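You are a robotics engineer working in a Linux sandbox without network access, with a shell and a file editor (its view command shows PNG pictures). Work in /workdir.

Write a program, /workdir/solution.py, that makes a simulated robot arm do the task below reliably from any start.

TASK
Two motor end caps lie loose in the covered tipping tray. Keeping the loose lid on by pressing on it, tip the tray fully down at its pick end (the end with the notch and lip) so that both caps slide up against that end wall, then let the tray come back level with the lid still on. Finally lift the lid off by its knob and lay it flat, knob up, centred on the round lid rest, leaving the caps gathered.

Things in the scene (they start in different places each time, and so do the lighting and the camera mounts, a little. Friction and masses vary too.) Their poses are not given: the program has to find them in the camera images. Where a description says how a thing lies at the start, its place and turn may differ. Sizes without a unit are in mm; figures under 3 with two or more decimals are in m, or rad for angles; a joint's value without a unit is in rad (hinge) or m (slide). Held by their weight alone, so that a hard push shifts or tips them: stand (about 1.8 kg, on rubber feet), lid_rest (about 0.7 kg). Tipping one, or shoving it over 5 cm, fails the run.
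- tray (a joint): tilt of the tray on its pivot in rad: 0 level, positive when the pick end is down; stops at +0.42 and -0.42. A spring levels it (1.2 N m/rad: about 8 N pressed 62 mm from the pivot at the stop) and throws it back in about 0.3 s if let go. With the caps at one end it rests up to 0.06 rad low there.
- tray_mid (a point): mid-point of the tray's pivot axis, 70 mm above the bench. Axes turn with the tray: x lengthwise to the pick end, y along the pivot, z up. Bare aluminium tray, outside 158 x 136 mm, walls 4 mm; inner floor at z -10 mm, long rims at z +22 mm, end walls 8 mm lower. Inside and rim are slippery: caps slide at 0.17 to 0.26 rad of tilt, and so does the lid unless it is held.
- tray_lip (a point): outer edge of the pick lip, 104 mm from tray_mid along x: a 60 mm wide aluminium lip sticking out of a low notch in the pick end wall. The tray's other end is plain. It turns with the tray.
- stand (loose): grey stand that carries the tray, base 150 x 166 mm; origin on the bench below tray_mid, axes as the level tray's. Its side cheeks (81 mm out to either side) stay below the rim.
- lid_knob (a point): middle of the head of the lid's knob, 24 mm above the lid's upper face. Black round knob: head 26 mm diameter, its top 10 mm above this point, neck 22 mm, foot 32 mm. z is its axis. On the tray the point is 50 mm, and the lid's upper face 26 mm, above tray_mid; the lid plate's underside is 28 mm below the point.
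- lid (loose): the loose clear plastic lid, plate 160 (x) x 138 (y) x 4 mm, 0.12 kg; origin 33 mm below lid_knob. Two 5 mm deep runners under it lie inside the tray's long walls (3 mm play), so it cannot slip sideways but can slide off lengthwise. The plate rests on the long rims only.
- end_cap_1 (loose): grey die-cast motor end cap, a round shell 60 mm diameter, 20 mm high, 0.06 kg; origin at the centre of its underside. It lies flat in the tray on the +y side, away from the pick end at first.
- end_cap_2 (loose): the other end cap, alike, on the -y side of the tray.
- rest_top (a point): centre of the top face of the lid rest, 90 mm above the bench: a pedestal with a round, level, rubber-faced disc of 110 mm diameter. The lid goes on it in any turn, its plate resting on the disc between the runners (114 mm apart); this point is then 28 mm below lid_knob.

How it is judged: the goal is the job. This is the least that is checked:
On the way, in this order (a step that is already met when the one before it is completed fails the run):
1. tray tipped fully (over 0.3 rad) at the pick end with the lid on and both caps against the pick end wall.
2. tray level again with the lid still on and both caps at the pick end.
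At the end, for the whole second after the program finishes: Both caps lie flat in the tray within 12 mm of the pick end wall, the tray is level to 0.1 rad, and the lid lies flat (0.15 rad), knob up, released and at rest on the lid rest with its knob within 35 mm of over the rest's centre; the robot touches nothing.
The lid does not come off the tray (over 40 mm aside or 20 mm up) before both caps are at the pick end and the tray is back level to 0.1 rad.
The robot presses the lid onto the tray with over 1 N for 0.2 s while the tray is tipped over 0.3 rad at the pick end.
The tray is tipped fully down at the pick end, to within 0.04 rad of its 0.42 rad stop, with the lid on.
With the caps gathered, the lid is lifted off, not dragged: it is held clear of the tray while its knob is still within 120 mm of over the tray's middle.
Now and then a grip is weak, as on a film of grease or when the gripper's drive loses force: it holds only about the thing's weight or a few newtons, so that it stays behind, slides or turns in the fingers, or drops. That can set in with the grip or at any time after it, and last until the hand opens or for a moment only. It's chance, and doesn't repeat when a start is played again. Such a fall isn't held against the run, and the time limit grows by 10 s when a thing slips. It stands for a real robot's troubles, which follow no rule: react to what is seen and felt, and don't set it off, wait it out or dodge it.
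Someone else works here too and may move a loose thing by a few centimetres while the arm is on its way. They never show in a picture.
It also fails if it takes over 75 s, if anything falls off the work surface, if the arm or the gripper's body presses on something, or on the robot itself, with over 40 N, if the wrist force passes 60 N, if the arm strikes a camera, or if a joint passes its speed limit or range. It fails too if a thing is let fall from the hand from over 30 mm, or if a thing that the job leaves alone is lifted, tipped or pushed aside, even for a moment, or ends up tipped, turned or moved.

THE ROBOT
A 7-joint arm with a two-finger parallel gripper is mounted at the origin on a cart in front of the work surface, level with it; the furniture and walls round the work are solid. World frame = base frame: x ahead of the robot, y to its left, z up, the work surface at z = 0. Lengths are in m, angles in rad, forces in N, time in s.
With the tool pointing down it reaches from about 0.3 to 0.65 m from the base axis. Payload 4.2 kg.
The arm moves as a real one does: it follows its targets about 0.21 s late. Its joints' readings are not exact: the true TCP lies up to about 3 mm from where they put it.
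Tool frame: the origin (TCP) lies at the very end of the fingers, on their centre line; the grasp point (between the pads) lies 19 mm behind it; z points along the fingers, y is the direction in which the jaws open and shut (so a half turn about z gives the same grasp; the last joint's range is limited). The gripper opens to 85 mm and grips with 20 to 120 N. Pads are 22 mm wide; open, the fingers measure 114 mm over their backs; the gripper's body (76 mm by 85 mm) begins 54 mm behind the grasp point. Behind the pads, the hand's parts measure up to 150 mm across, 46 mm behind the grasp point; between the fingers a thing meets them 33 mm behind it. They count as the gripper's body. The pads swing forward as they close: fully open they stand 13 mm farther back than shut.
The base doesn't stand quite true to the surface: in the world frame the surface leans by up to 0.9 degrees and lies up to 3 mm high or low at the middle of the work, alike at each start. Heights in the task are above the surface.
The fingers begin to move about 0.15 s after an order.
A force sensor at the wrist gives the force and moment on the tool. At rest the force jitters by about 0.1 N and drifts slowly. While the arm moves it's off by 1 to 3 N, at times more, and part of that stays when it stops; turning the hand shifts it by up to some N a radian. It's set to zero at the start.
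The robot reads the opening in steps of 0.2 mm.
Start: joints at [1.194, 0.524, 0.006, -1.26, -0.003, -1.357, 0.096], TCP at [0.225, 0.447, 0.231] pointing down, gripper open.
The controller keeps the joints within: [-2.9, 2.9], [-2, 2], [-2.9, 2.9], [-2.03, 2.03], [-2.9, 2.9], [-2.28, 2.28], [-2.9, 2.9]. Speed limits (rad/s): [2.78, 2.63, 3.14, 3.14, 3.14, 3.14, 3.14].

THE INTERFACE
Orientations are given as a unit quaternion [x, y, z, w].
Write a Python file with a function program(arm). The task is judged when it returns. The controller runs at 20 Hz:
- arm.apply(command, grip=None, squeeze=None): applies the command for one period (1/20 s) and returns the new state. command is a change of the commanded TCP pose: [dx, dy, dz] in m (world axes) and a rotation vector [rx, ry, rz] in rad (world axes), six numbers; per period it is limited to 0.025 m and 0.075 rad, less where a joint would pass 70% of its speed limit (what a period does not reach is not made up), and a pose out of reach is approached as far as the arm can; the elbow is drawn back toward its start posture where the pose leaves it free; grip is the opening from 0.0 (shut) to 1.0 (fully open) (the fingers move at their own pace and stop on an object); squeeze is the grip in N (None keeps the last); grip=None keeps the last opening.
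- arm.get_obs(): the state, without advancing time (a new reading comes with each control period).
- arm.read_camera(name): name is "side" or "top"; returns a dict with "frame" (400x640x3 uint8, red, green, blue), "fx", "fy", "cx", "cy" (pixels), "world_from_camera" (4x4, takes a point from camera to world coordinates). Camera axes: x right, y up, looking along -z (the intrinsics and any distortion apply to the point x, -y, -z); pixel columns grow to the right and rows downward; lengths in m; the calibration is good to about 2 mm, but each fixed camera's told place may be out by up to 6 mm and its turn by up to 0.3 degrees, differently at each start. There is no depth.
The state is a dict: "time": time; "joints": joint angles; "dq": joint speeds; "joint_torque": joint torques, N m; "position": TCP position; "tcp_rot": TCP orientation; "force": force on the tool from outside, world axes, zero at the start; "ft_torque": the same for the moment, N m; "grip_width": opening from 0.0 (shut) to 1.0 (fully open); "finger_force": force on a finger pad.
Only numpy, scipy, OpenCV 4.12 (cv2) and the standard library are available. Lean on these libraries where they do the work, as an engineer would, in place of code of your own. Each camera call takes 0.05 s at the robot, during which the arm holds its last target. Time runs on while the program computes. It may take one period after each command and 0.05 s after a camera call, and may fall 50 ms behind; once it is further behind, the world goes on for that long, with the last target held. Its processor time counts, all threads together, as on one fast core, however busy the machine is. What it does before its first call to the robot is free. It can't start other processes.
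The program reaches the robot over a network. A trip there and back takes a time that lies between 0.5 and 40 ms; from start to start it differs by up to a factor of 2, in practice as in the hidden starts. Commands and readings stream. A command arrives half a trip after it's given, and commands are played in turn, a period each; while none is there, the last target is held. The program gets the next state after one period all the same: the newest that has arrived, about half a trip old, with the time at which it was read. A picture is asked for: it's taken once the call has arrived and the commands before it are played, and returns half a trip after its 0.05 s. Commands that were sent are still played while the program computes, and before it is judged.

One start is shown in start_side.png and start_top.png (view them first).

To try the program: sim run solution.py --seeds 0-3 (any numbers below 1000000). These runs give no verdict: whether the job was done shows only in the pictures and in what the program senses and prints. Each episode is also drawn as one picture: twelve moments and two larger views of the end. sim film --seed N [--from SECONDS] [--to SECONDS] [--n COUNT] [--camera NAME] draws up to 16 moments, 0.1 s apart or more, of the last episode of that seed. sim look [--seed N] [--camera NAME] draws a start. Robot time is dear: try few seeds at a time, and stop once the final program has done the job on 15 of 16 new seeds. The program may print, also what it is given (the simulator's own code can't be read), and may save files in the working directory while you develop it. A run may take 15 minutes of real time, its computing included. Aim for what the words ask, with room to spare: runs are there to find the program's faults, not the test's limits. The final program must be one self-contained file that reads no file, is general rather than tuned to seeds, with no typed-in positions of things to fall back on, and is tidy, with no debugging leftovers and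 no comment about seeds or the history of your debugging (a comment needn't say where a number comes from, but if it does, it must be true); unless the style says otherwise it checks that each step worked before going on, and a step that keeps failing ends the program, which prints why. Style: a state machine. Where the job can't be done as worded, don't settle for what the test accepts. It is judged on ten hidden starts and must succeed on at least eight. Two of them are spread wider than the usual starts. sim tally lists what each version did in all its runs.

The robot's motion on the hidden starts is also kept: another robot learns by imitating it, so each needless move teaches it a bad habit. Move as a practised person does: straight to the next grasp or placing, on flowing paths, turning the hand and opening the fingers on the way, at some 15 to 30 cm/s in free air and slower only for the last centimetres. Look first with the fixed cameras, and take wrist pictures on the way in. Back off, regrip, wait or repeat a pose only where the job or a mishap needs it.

View /workdir/start_side.png

View /workdir/start_top.png

```bash
cd /workdir; ls -la; sim --help; sim run --help; sim look --help; sim film --help; python3 -V; nproc
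```

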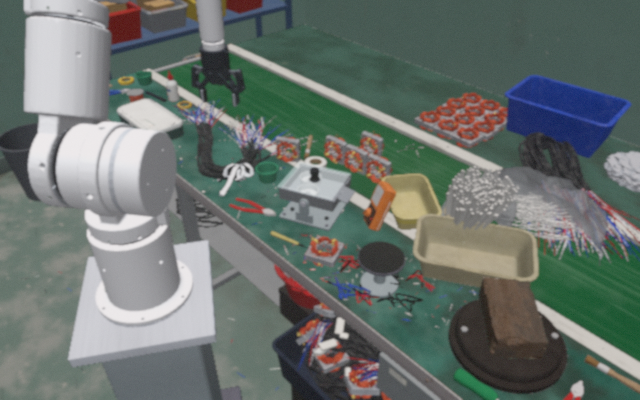

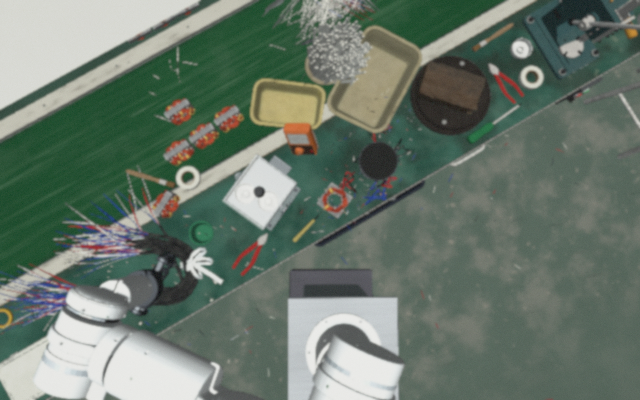

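```text
total 796
drwxr-xr-x  3 agent agent   4096 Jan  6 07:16 .
drwxr-xr-x 23 root  root    4096 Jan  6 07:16 ..
drwxr-xr-x  2 agent agent   4096 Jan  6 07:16 pics
-rw-r--r--  1 agent agent 396415 Jan  1  1970 start_side.png
-rw-r--r--  1 agent agent 401453 Jan  1  1970 start_top.png
usage: sim [-h] {run,look,film,tally} ...

positional arguments:
  {run,look,film,tally}

options:
  -h, --help            show this help message and exit
usage: sim run [-h] [--seeds SEEDS] [--film] program

positional arguments:
  program

options:
  -h, --help     show this help message and exit
  --seeds SEEDS
  --film
usage: sim look [-h] [--seed SEED] [--camera CAMERA]

options:
  -h, --help       show this help message and exit
  --seed SEED
  --camera CAMERA
usage: sim film [-h] [--seed SEED] [--from START] [--to STOP] [--n N]
                [--camera CAMERA]

options:
  -h, --help       show this help message and exit
  --seed SEED
  --from START
  --to STOP
  --n N
  --camera CAMERA
Python 3.13.15
4
```

```bash
cd /workdir; python3 -c "
import cv2,numpy as np
a=cv2.imread('start_top.png')[130:260,200:420];b=cv2.imread('start_side.png')[140:310,250:430]
a=cv2.resize(a,None,fx=6,fy=6,interpolation=cv2.INTER_CUBIC);b=cv2.resize(b,None,fx=6,fy=6,interpolation=cv2.INTER_CUBIC)
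cv2.imwrite('/tmp/a.png',a);cv2.imwrite('/tmp/b.png',b)"; sim look --seed 1; sim look --seed 2 --camera top; ls pics; sim tally; pip list 2>/dev/null
```

View /tmp/a.png

View /tmp/b.png

```text
picture: /workdir/pics/look_1.png
picture: /workdir/pics/look_2.png
look_1.png
look_2.png
no runs yet
```

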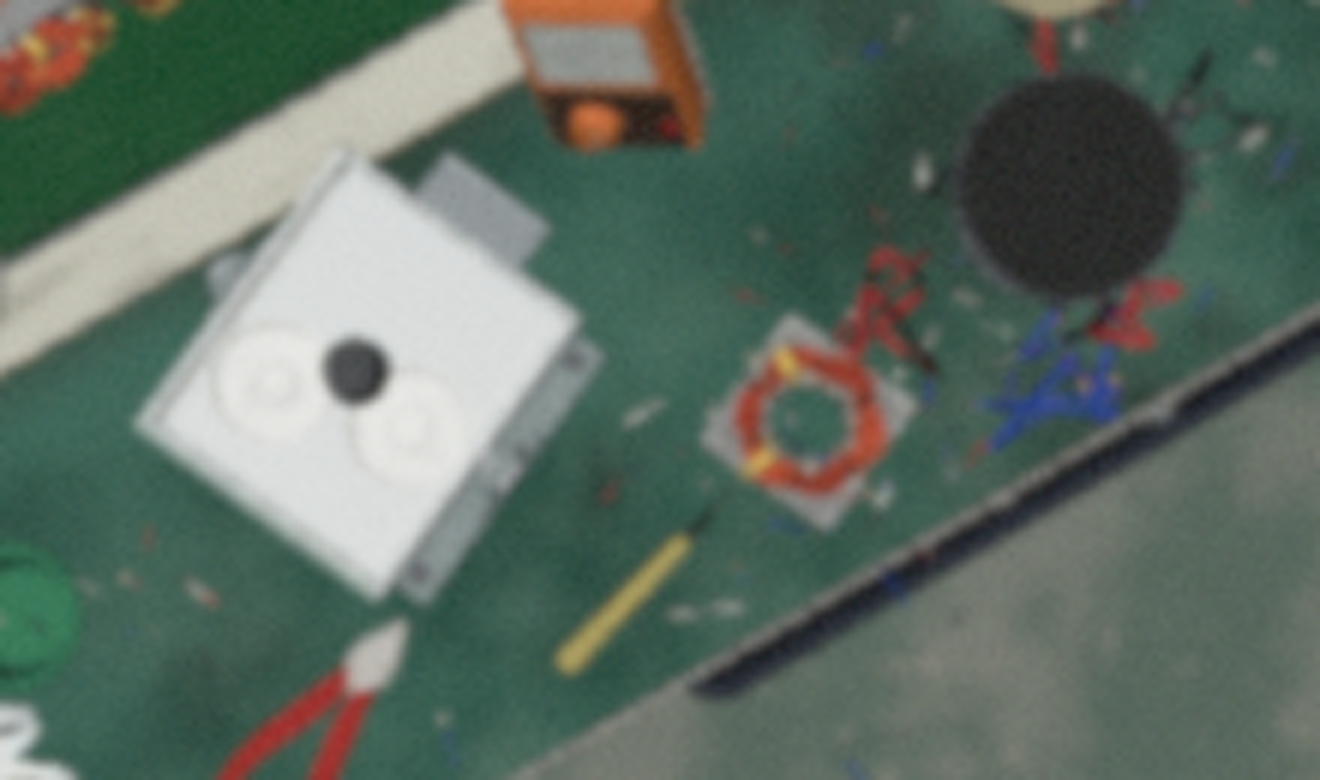

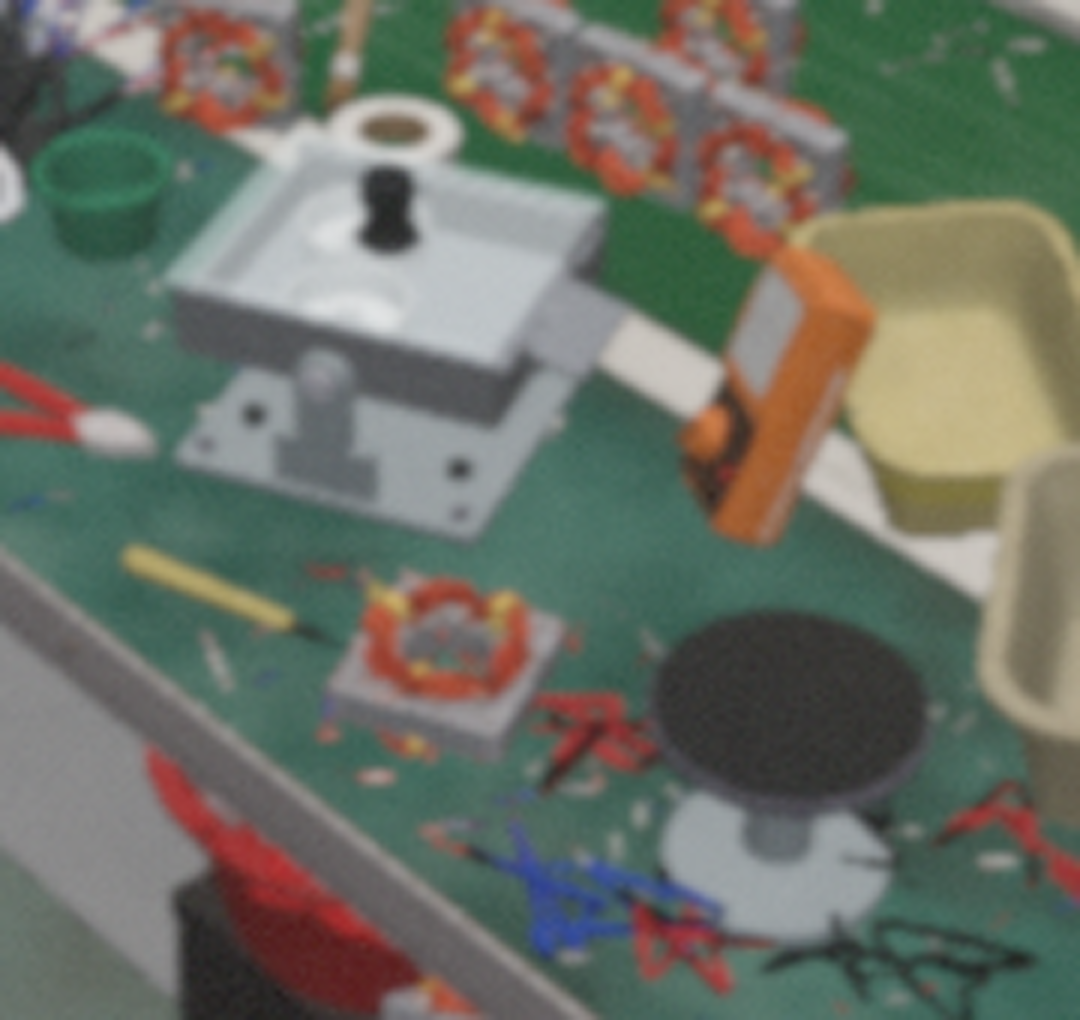

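```bash
cd /workdir; for s in $(seq 0 23); do sim look --seed $s --camera top >/dev/null; cp pics/look_$s.png /tmp/top_$s.png;  sim look --seed $s --camera side >/dev/null; cp pics/look_$s.png /tmp/side_$s.png; done; python3 -c "
import cv2,numpy as np
print(cv2.imread('/tmp/top_0.png').shape)
for c in ['top','side']:
  im=[cv2.imread(f'/tmp/{c}_{s}.png') for s in range(12)]
  cv2.imwrite(f'/tmp/m_{c}.png',np.vstack([np.hstack(im[i*3:i*3+3]) for i in range(4)]))
"; sim tally
```

View /tmp/m_top.png

View /tmp/m_side.png

```text
no runs yet
cp: cannot stat 'pics/look_0.png': No such file or directory
cp: cannot stat 'pics/look_0.png': No such file or directory
[ WARN:0@0.008] global loadsave.cpp:275 findDecoder imread_('/tmp/top_0.png'): can't open/read file: check file path/integrity
Traceback (most recent call last):
  File "<string>", line 3, in <module>
    print(cv2.imread('/tmp/top_0.png').shape)
          ^^^^^^^^^^^^^^^^^^^^^^^^^^^^^^^^^^
AttributeError: 'NoneType' object has no attribute 'shape'
```

```text
The path /tmp/m_top.png does not exist. Please provide a valid path.
```

```text
The path /tmp/m_side.png does not exist. Please provide a valid path.
```

```bash
cd /workdir; ls pics; python3 -c "
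import cv2,numpy as np
print(cv2.imread('/tmp/top_1.png').shape)
for c in ['top','side']:
  im=[cv2.imread(f'/tmp/{c}_{s}.png') for s in range(1,13)]
  cv2.imwrite(f'/tmp/m_{c}.png',np.vstack([np.hstack(im[i*3:i*3+3]) for i in range(4)]))
"
```

View /tmp/m_top.png

View /tmp/m_side.png

```text
look_1.png
look_10.png
look_11.png
look_12.png
look_13.png
look_14.png
look_15.png
look_16.png
look_17.png
look_18.png
look_19.png
look_2.png
look_20.png
look_21.png
look_22.png
look_23.png
look_24.png
look_25.png
look_26.png
look_27.png
look_28.png
look_29.png
look_3.png
look_30.png
look_31.png
look_32.png
look_33.png
look_34.png
look_35.png
look_36.png
look_37.png
look_38.png
look_39.png
look_4.png
look_40.png
look_41.png
look_42.png
look_43.png
look_44.png
look_45.png
look_46.png
look_47.png
look_48.png
look_49.png
look_5.png
look_50.png
look_6.png
look_7.png
look_8.png
look_9.png
(400, 640, 3)
```

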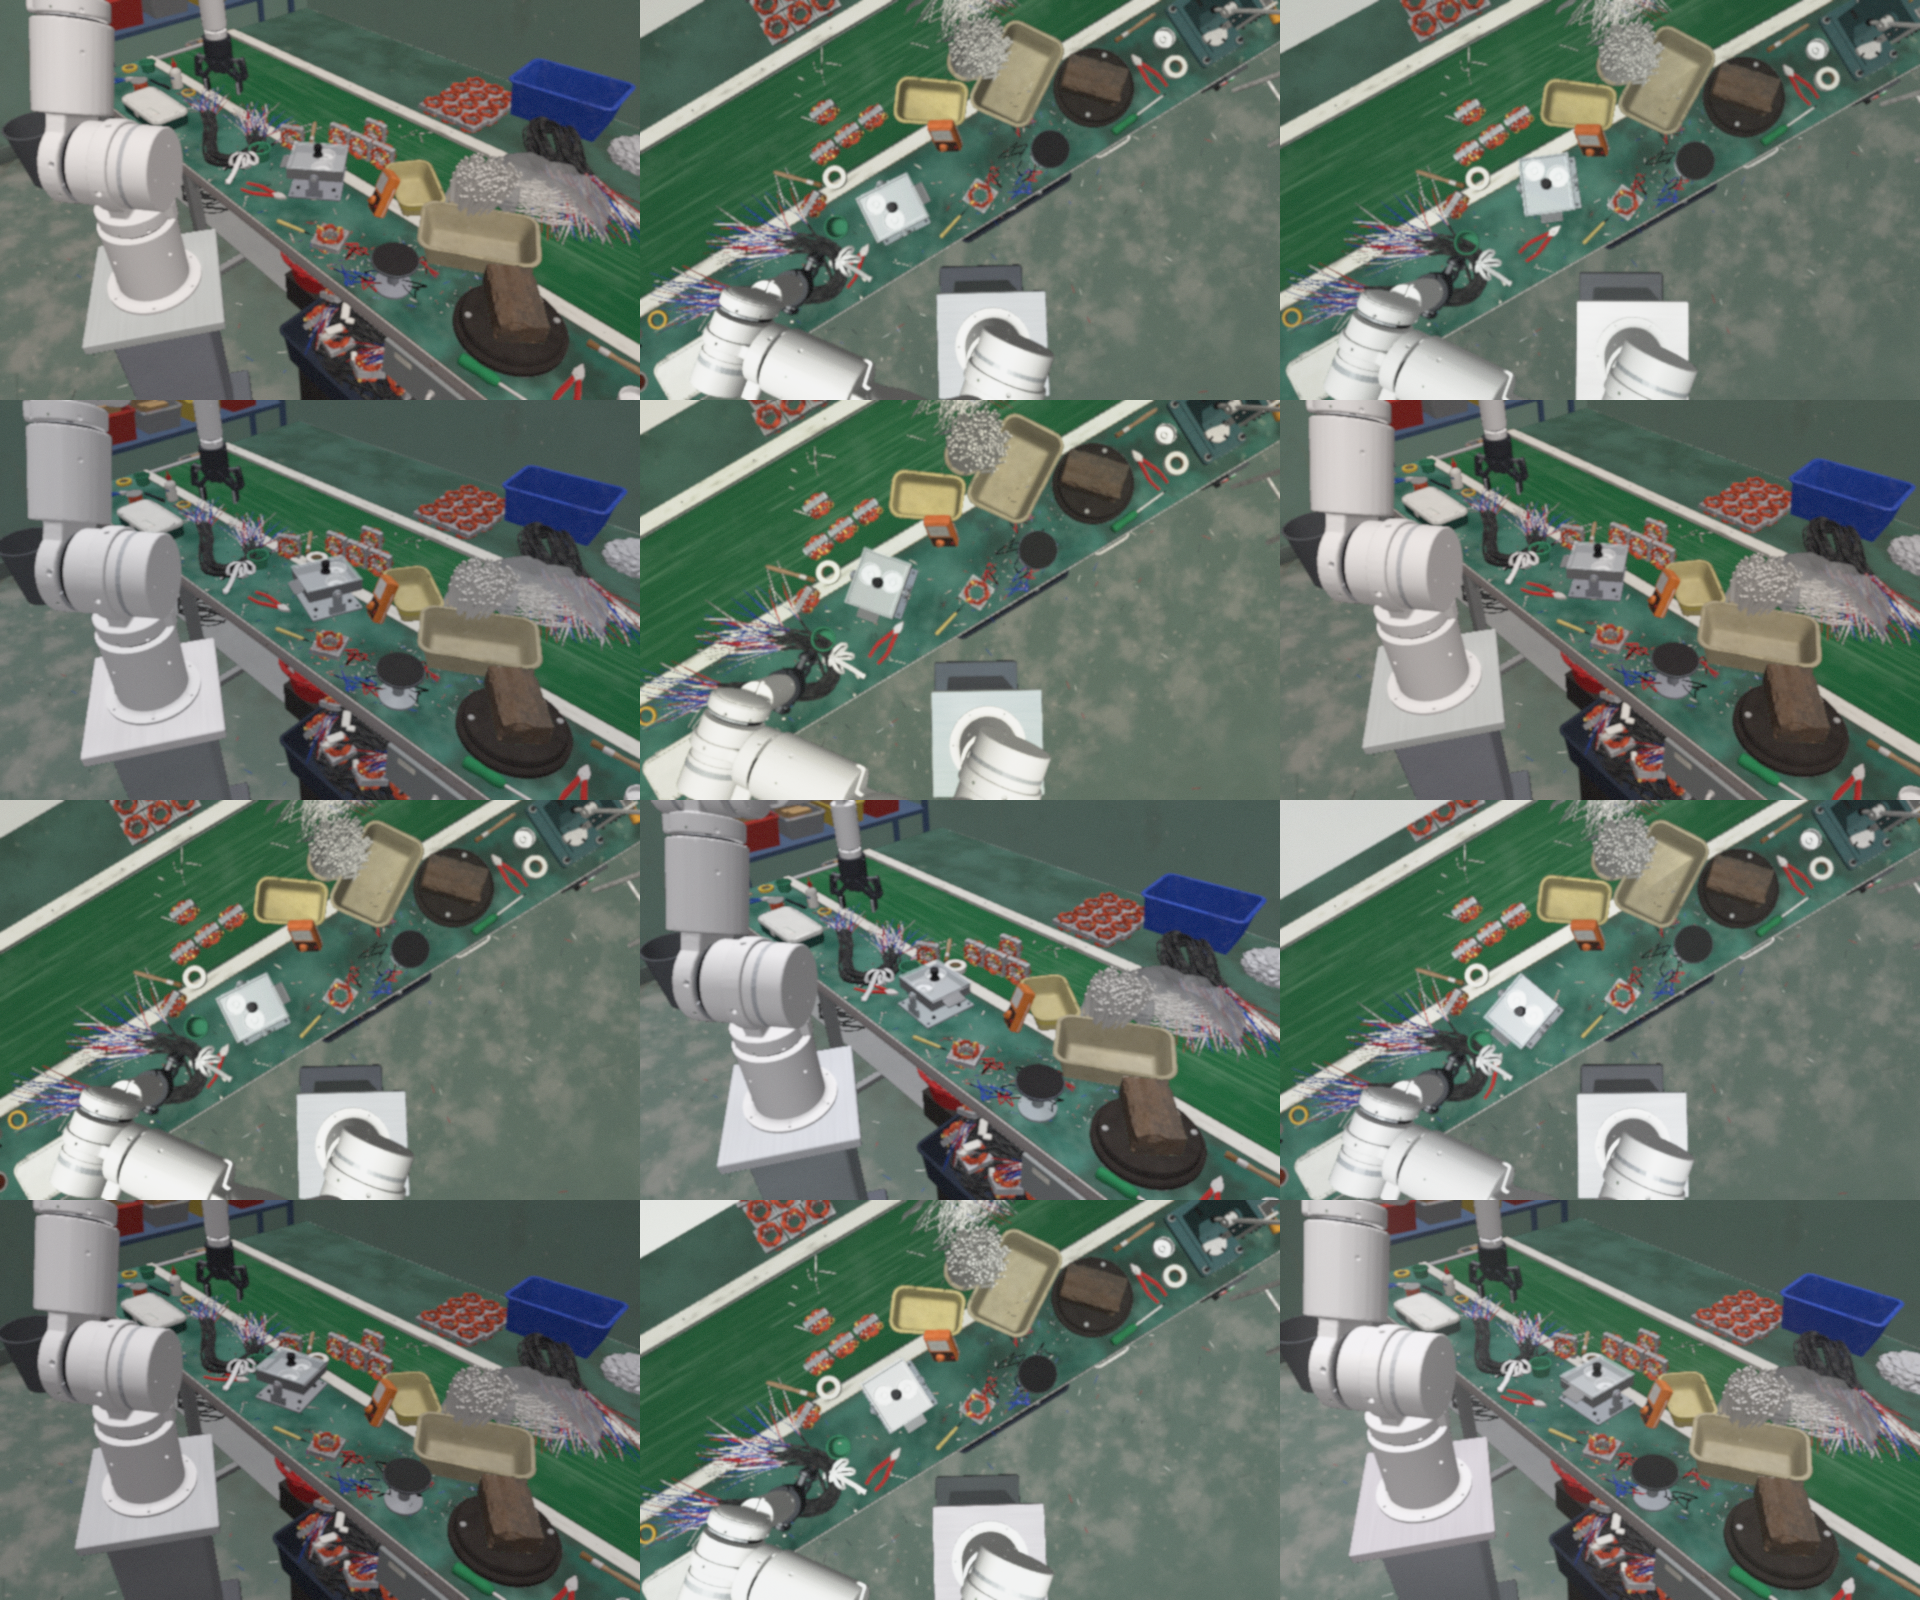

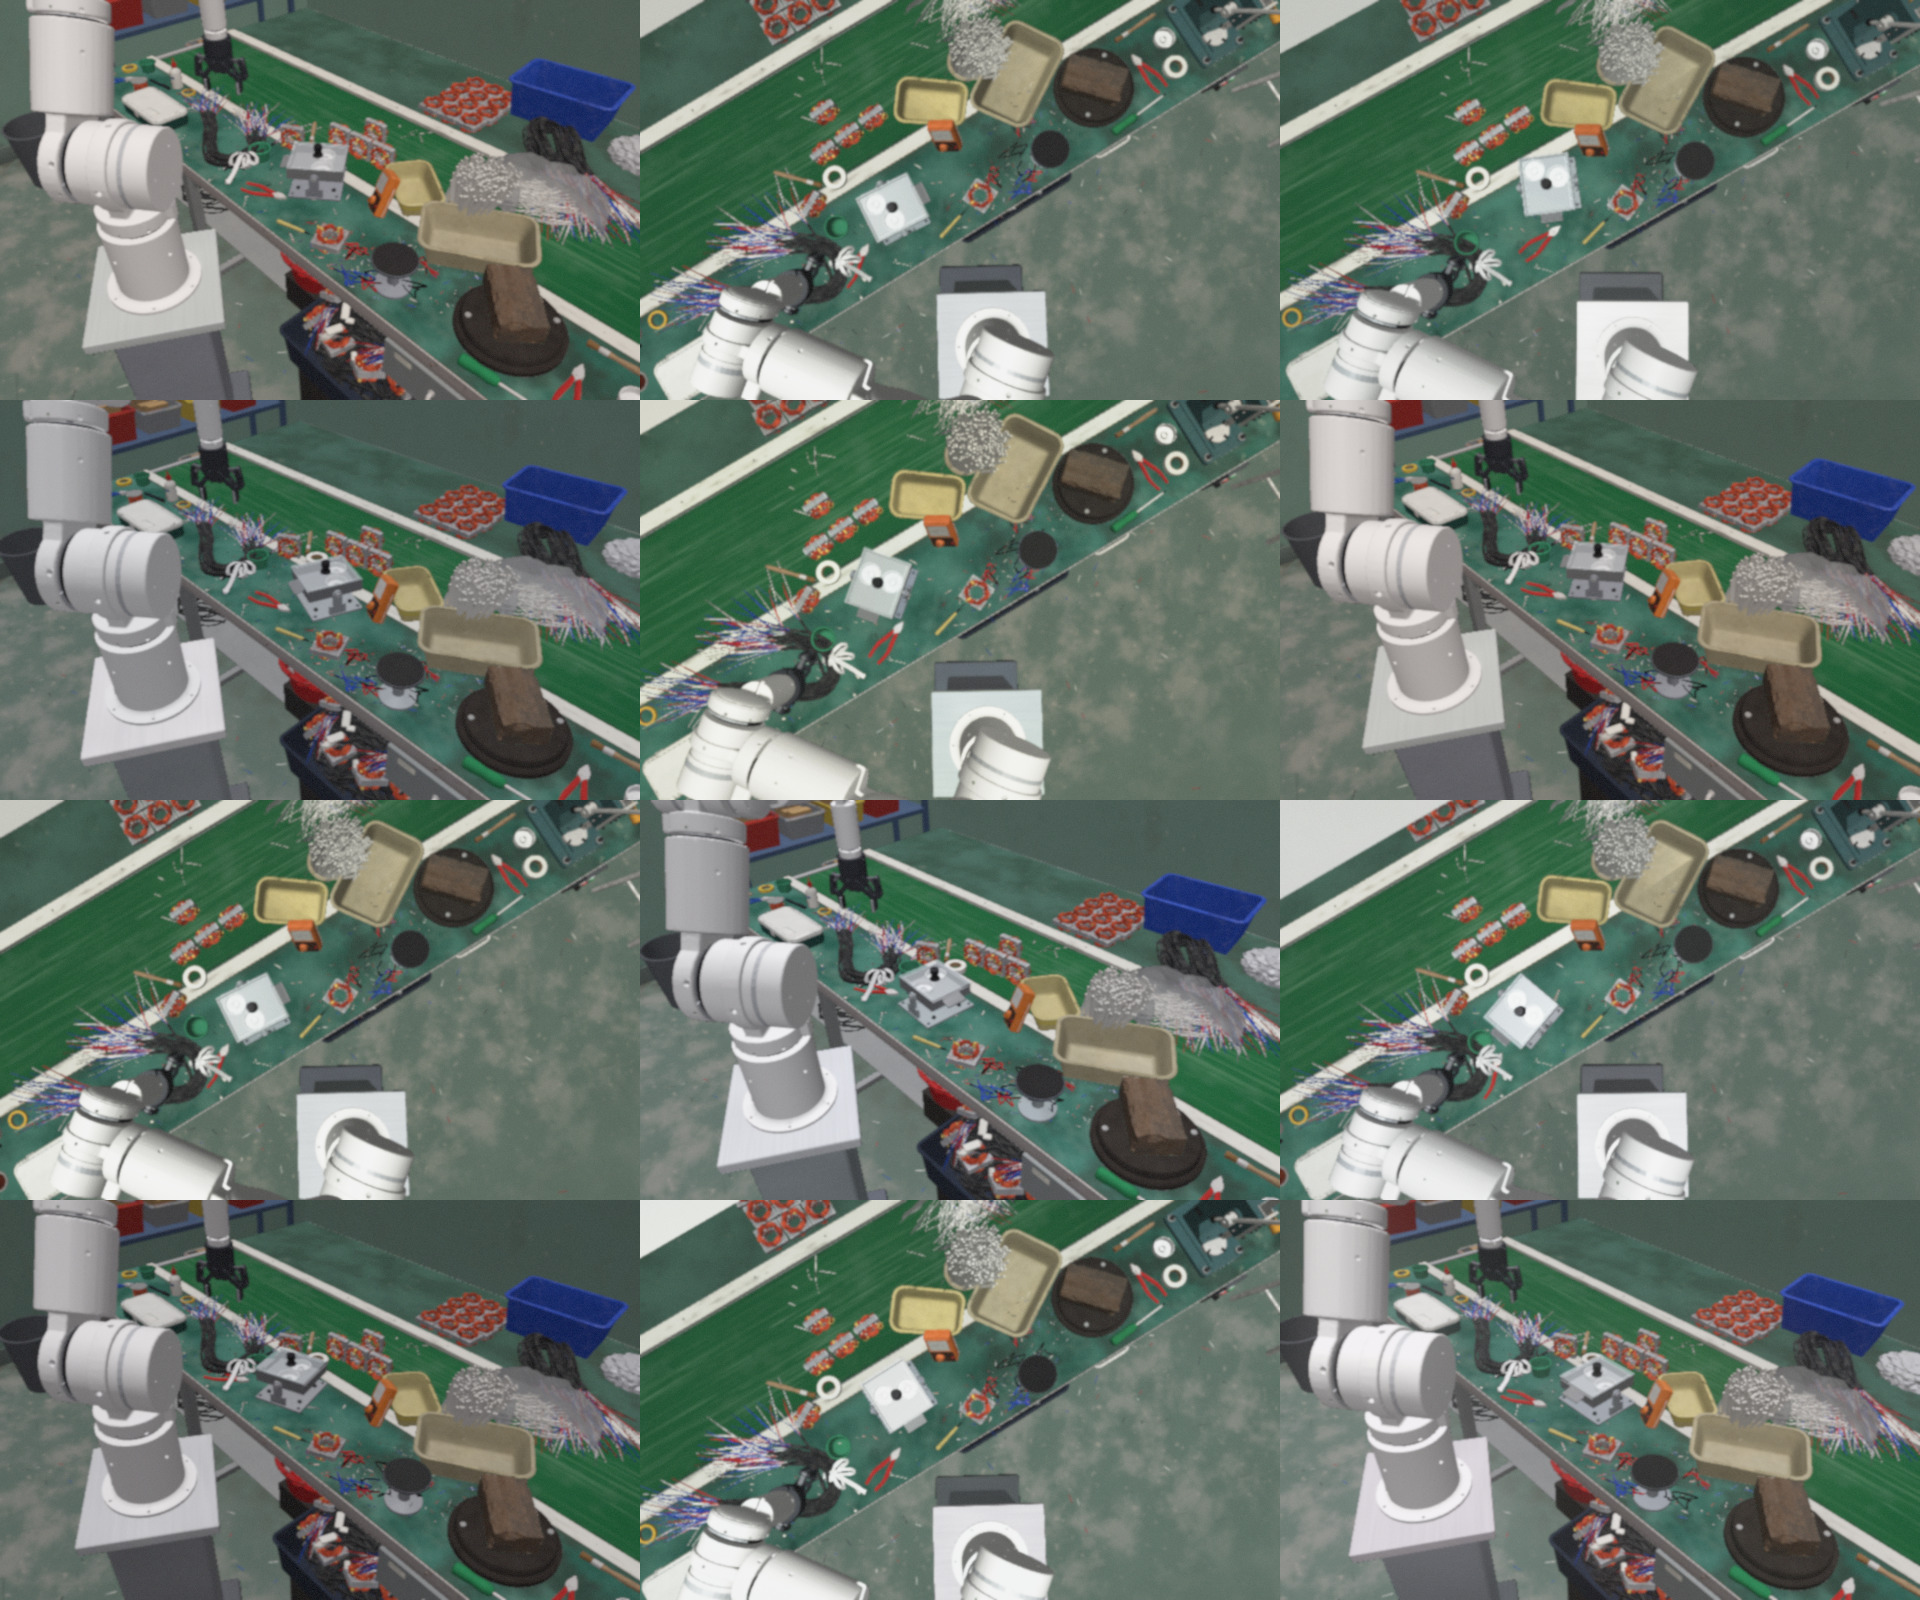

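```bash
cd /workdir; mkdir -p dev data; cat > dev/cap.py <<'E'
import numpy as np, pickle, time, os
def program(arm):
    d={c:arm.read_camera(c) for c in ('top','side')}
    d['obs']=arm.get_obs()
    n=len([f for f in os.listdir('/workdir/data') if f.startswith('cap')])
    pickle.dump(d,open(f'/workdir/data/cap_{time.time_ns()}_{os.getpid()}.pkl','wb'))
    np.set_printoptions(precision=4,suppress=True)
    if n==0:
      for c in ('top','side'): print({k:v for k,v in d[c].items() if k!='frame'})
      print(d['obs'])
E
time sim run dev/cap.py --seeds 0-9; ls data
```

```text
seed 0: ran (1.43 s)
  peaks (forces smoothed over 0.04 s; joint_speed as a share of its limit): {'wrist_N': 0.05, 'joint_speed': 0.0}
seed 1: ran (1.44 s)
  peaks (forces smoothed over 0.04 s; joint_speed as a share of its limit): {'wrist_N': 0.05, 'joint_speed': 0.0}
seed 2: ran (1.45 s)
  peaks (forces smoothed over 0.04 s; joint_speed as a share of its limit): {'wrist_N': 0.05, 'joint_speed': 0.0}
  printed:
    {'fx': 483.3164826494139, 'fy': 483.3164826494139, 'cx': 317.7922144433274, 'cy': 193.29941487373435, 'world_from_camera': array([[-0.0294,  0.9969, -0.0726,  0.3435],
           [-0.9996, -0.029 ,  0.006 ,  0.0981],
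           [ 0.0039,  0.0727,  0.9973,  1.4305],
           [ 0.    ,  0.    ,  0.    ,  1.    ]])}
    {'fx': 520.7759791313064, 'fy': 520.7759791313064, 'cx': 326.76499040261376, 'cy': 208.5101808149101, 'world_from_camera': array([[ 0.9724,  0.1462, -0.1818,  0.2153],
           [-0.2333,  0.5907, -0.7724, -0.9253],
           [-0.0056,  0.7935,  0.6085,  0.9188],
           [ 0.    ,  0.    ,  0.    ,  1.    ]])}
    {'time': 0.1417, 'joints': array([ 1.1938,  0.5249,  0.0064, -1.2611, -0.0031, -1.3566,  0.0958]), 'dq': array([ 0.0006,  0.0018, -0.0038,  0.0016, -0.0015, -0.0007,  0.0015]), 'joint_torque': array([  0.4028, -74.8006,  -4.383 ,  28.7846,  -1.3525,   0.0077,
             0.0001]), 'position': array([0.2248, 0.4463, 0.2309]), 'tcp_rot': array([ 0.8514,  0.5245, -0.0004,  0.0002]), 'force': array([0.0242, 0.0058, 0.0108]), 'ft_torque': array([-0.0094,  0.0013,  0.0034]), 'finger_force': 0.0, 'grip_width': 1.0011709601873537}
seed 3: ran (1.44 s)
  peaks (forces smoothed over 0.04 s; joint_speed as a share of its limit): {'wrist_N': 0.05, 'joint_speed': 0.0}
seed 4: ran (1.43 s)
  peaks (forces smoothed over 0.04 s; joint_speed as a share of its limit): {'wrist_N': 0.05, 'joint_speed': 0.0}
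seed 5: ran (1.43 s)
  peaks (forces smoothed over 0.04 s; joint_speed as a share of its limit): {'wrist_N': 0.05, 'joint_speed': 0.0}
seed 6: ran (1.43 s)
  peaks (forces smoothed over 0.04 s; joint_speed as a share of its limit): {'wrist_N': 0.05, 'joint_speed': 0.0}
seed 7: ran (1.43 s)
  peaks (forces smoothed over 0.04 s; joint_speed as a share of its limit): {'wrist_N': 0.05, 'joint_speed': 0.0}
seed 8: ran (1.46 s)
  peaks (forces smoothed over 0.04 s; joint_speed as a share of its limit): {'wrist_N': 0.05, 'joint_speed': 0.0}
seed 9: ran (1.46 s)
  peaks (forces smoothed over 0.04 s; joint_speed as a share of its limit): {'wrist_N': 0.05, 'joint_speed': 0.0}
10 run
cap_1799219945638163818_1442.pkl
cap_1799219945804641155_1441.pkl
cap_1799219945852530633_1440.pkl
cap_1799219945870589124_1437.pkl
cap_1799219949832244677_1476.pkl
cap_1799219949864326620_1473.pkl
cap_1799219949911398476_1470.pkl
cap_1799219950071205738_1479.pkl
cap_1799219953398210234_1505.pkl
cap_1799219953426090827_1502.pkl

real	0m12.075s
user	0m0.012s
sys	0m0.015s
```

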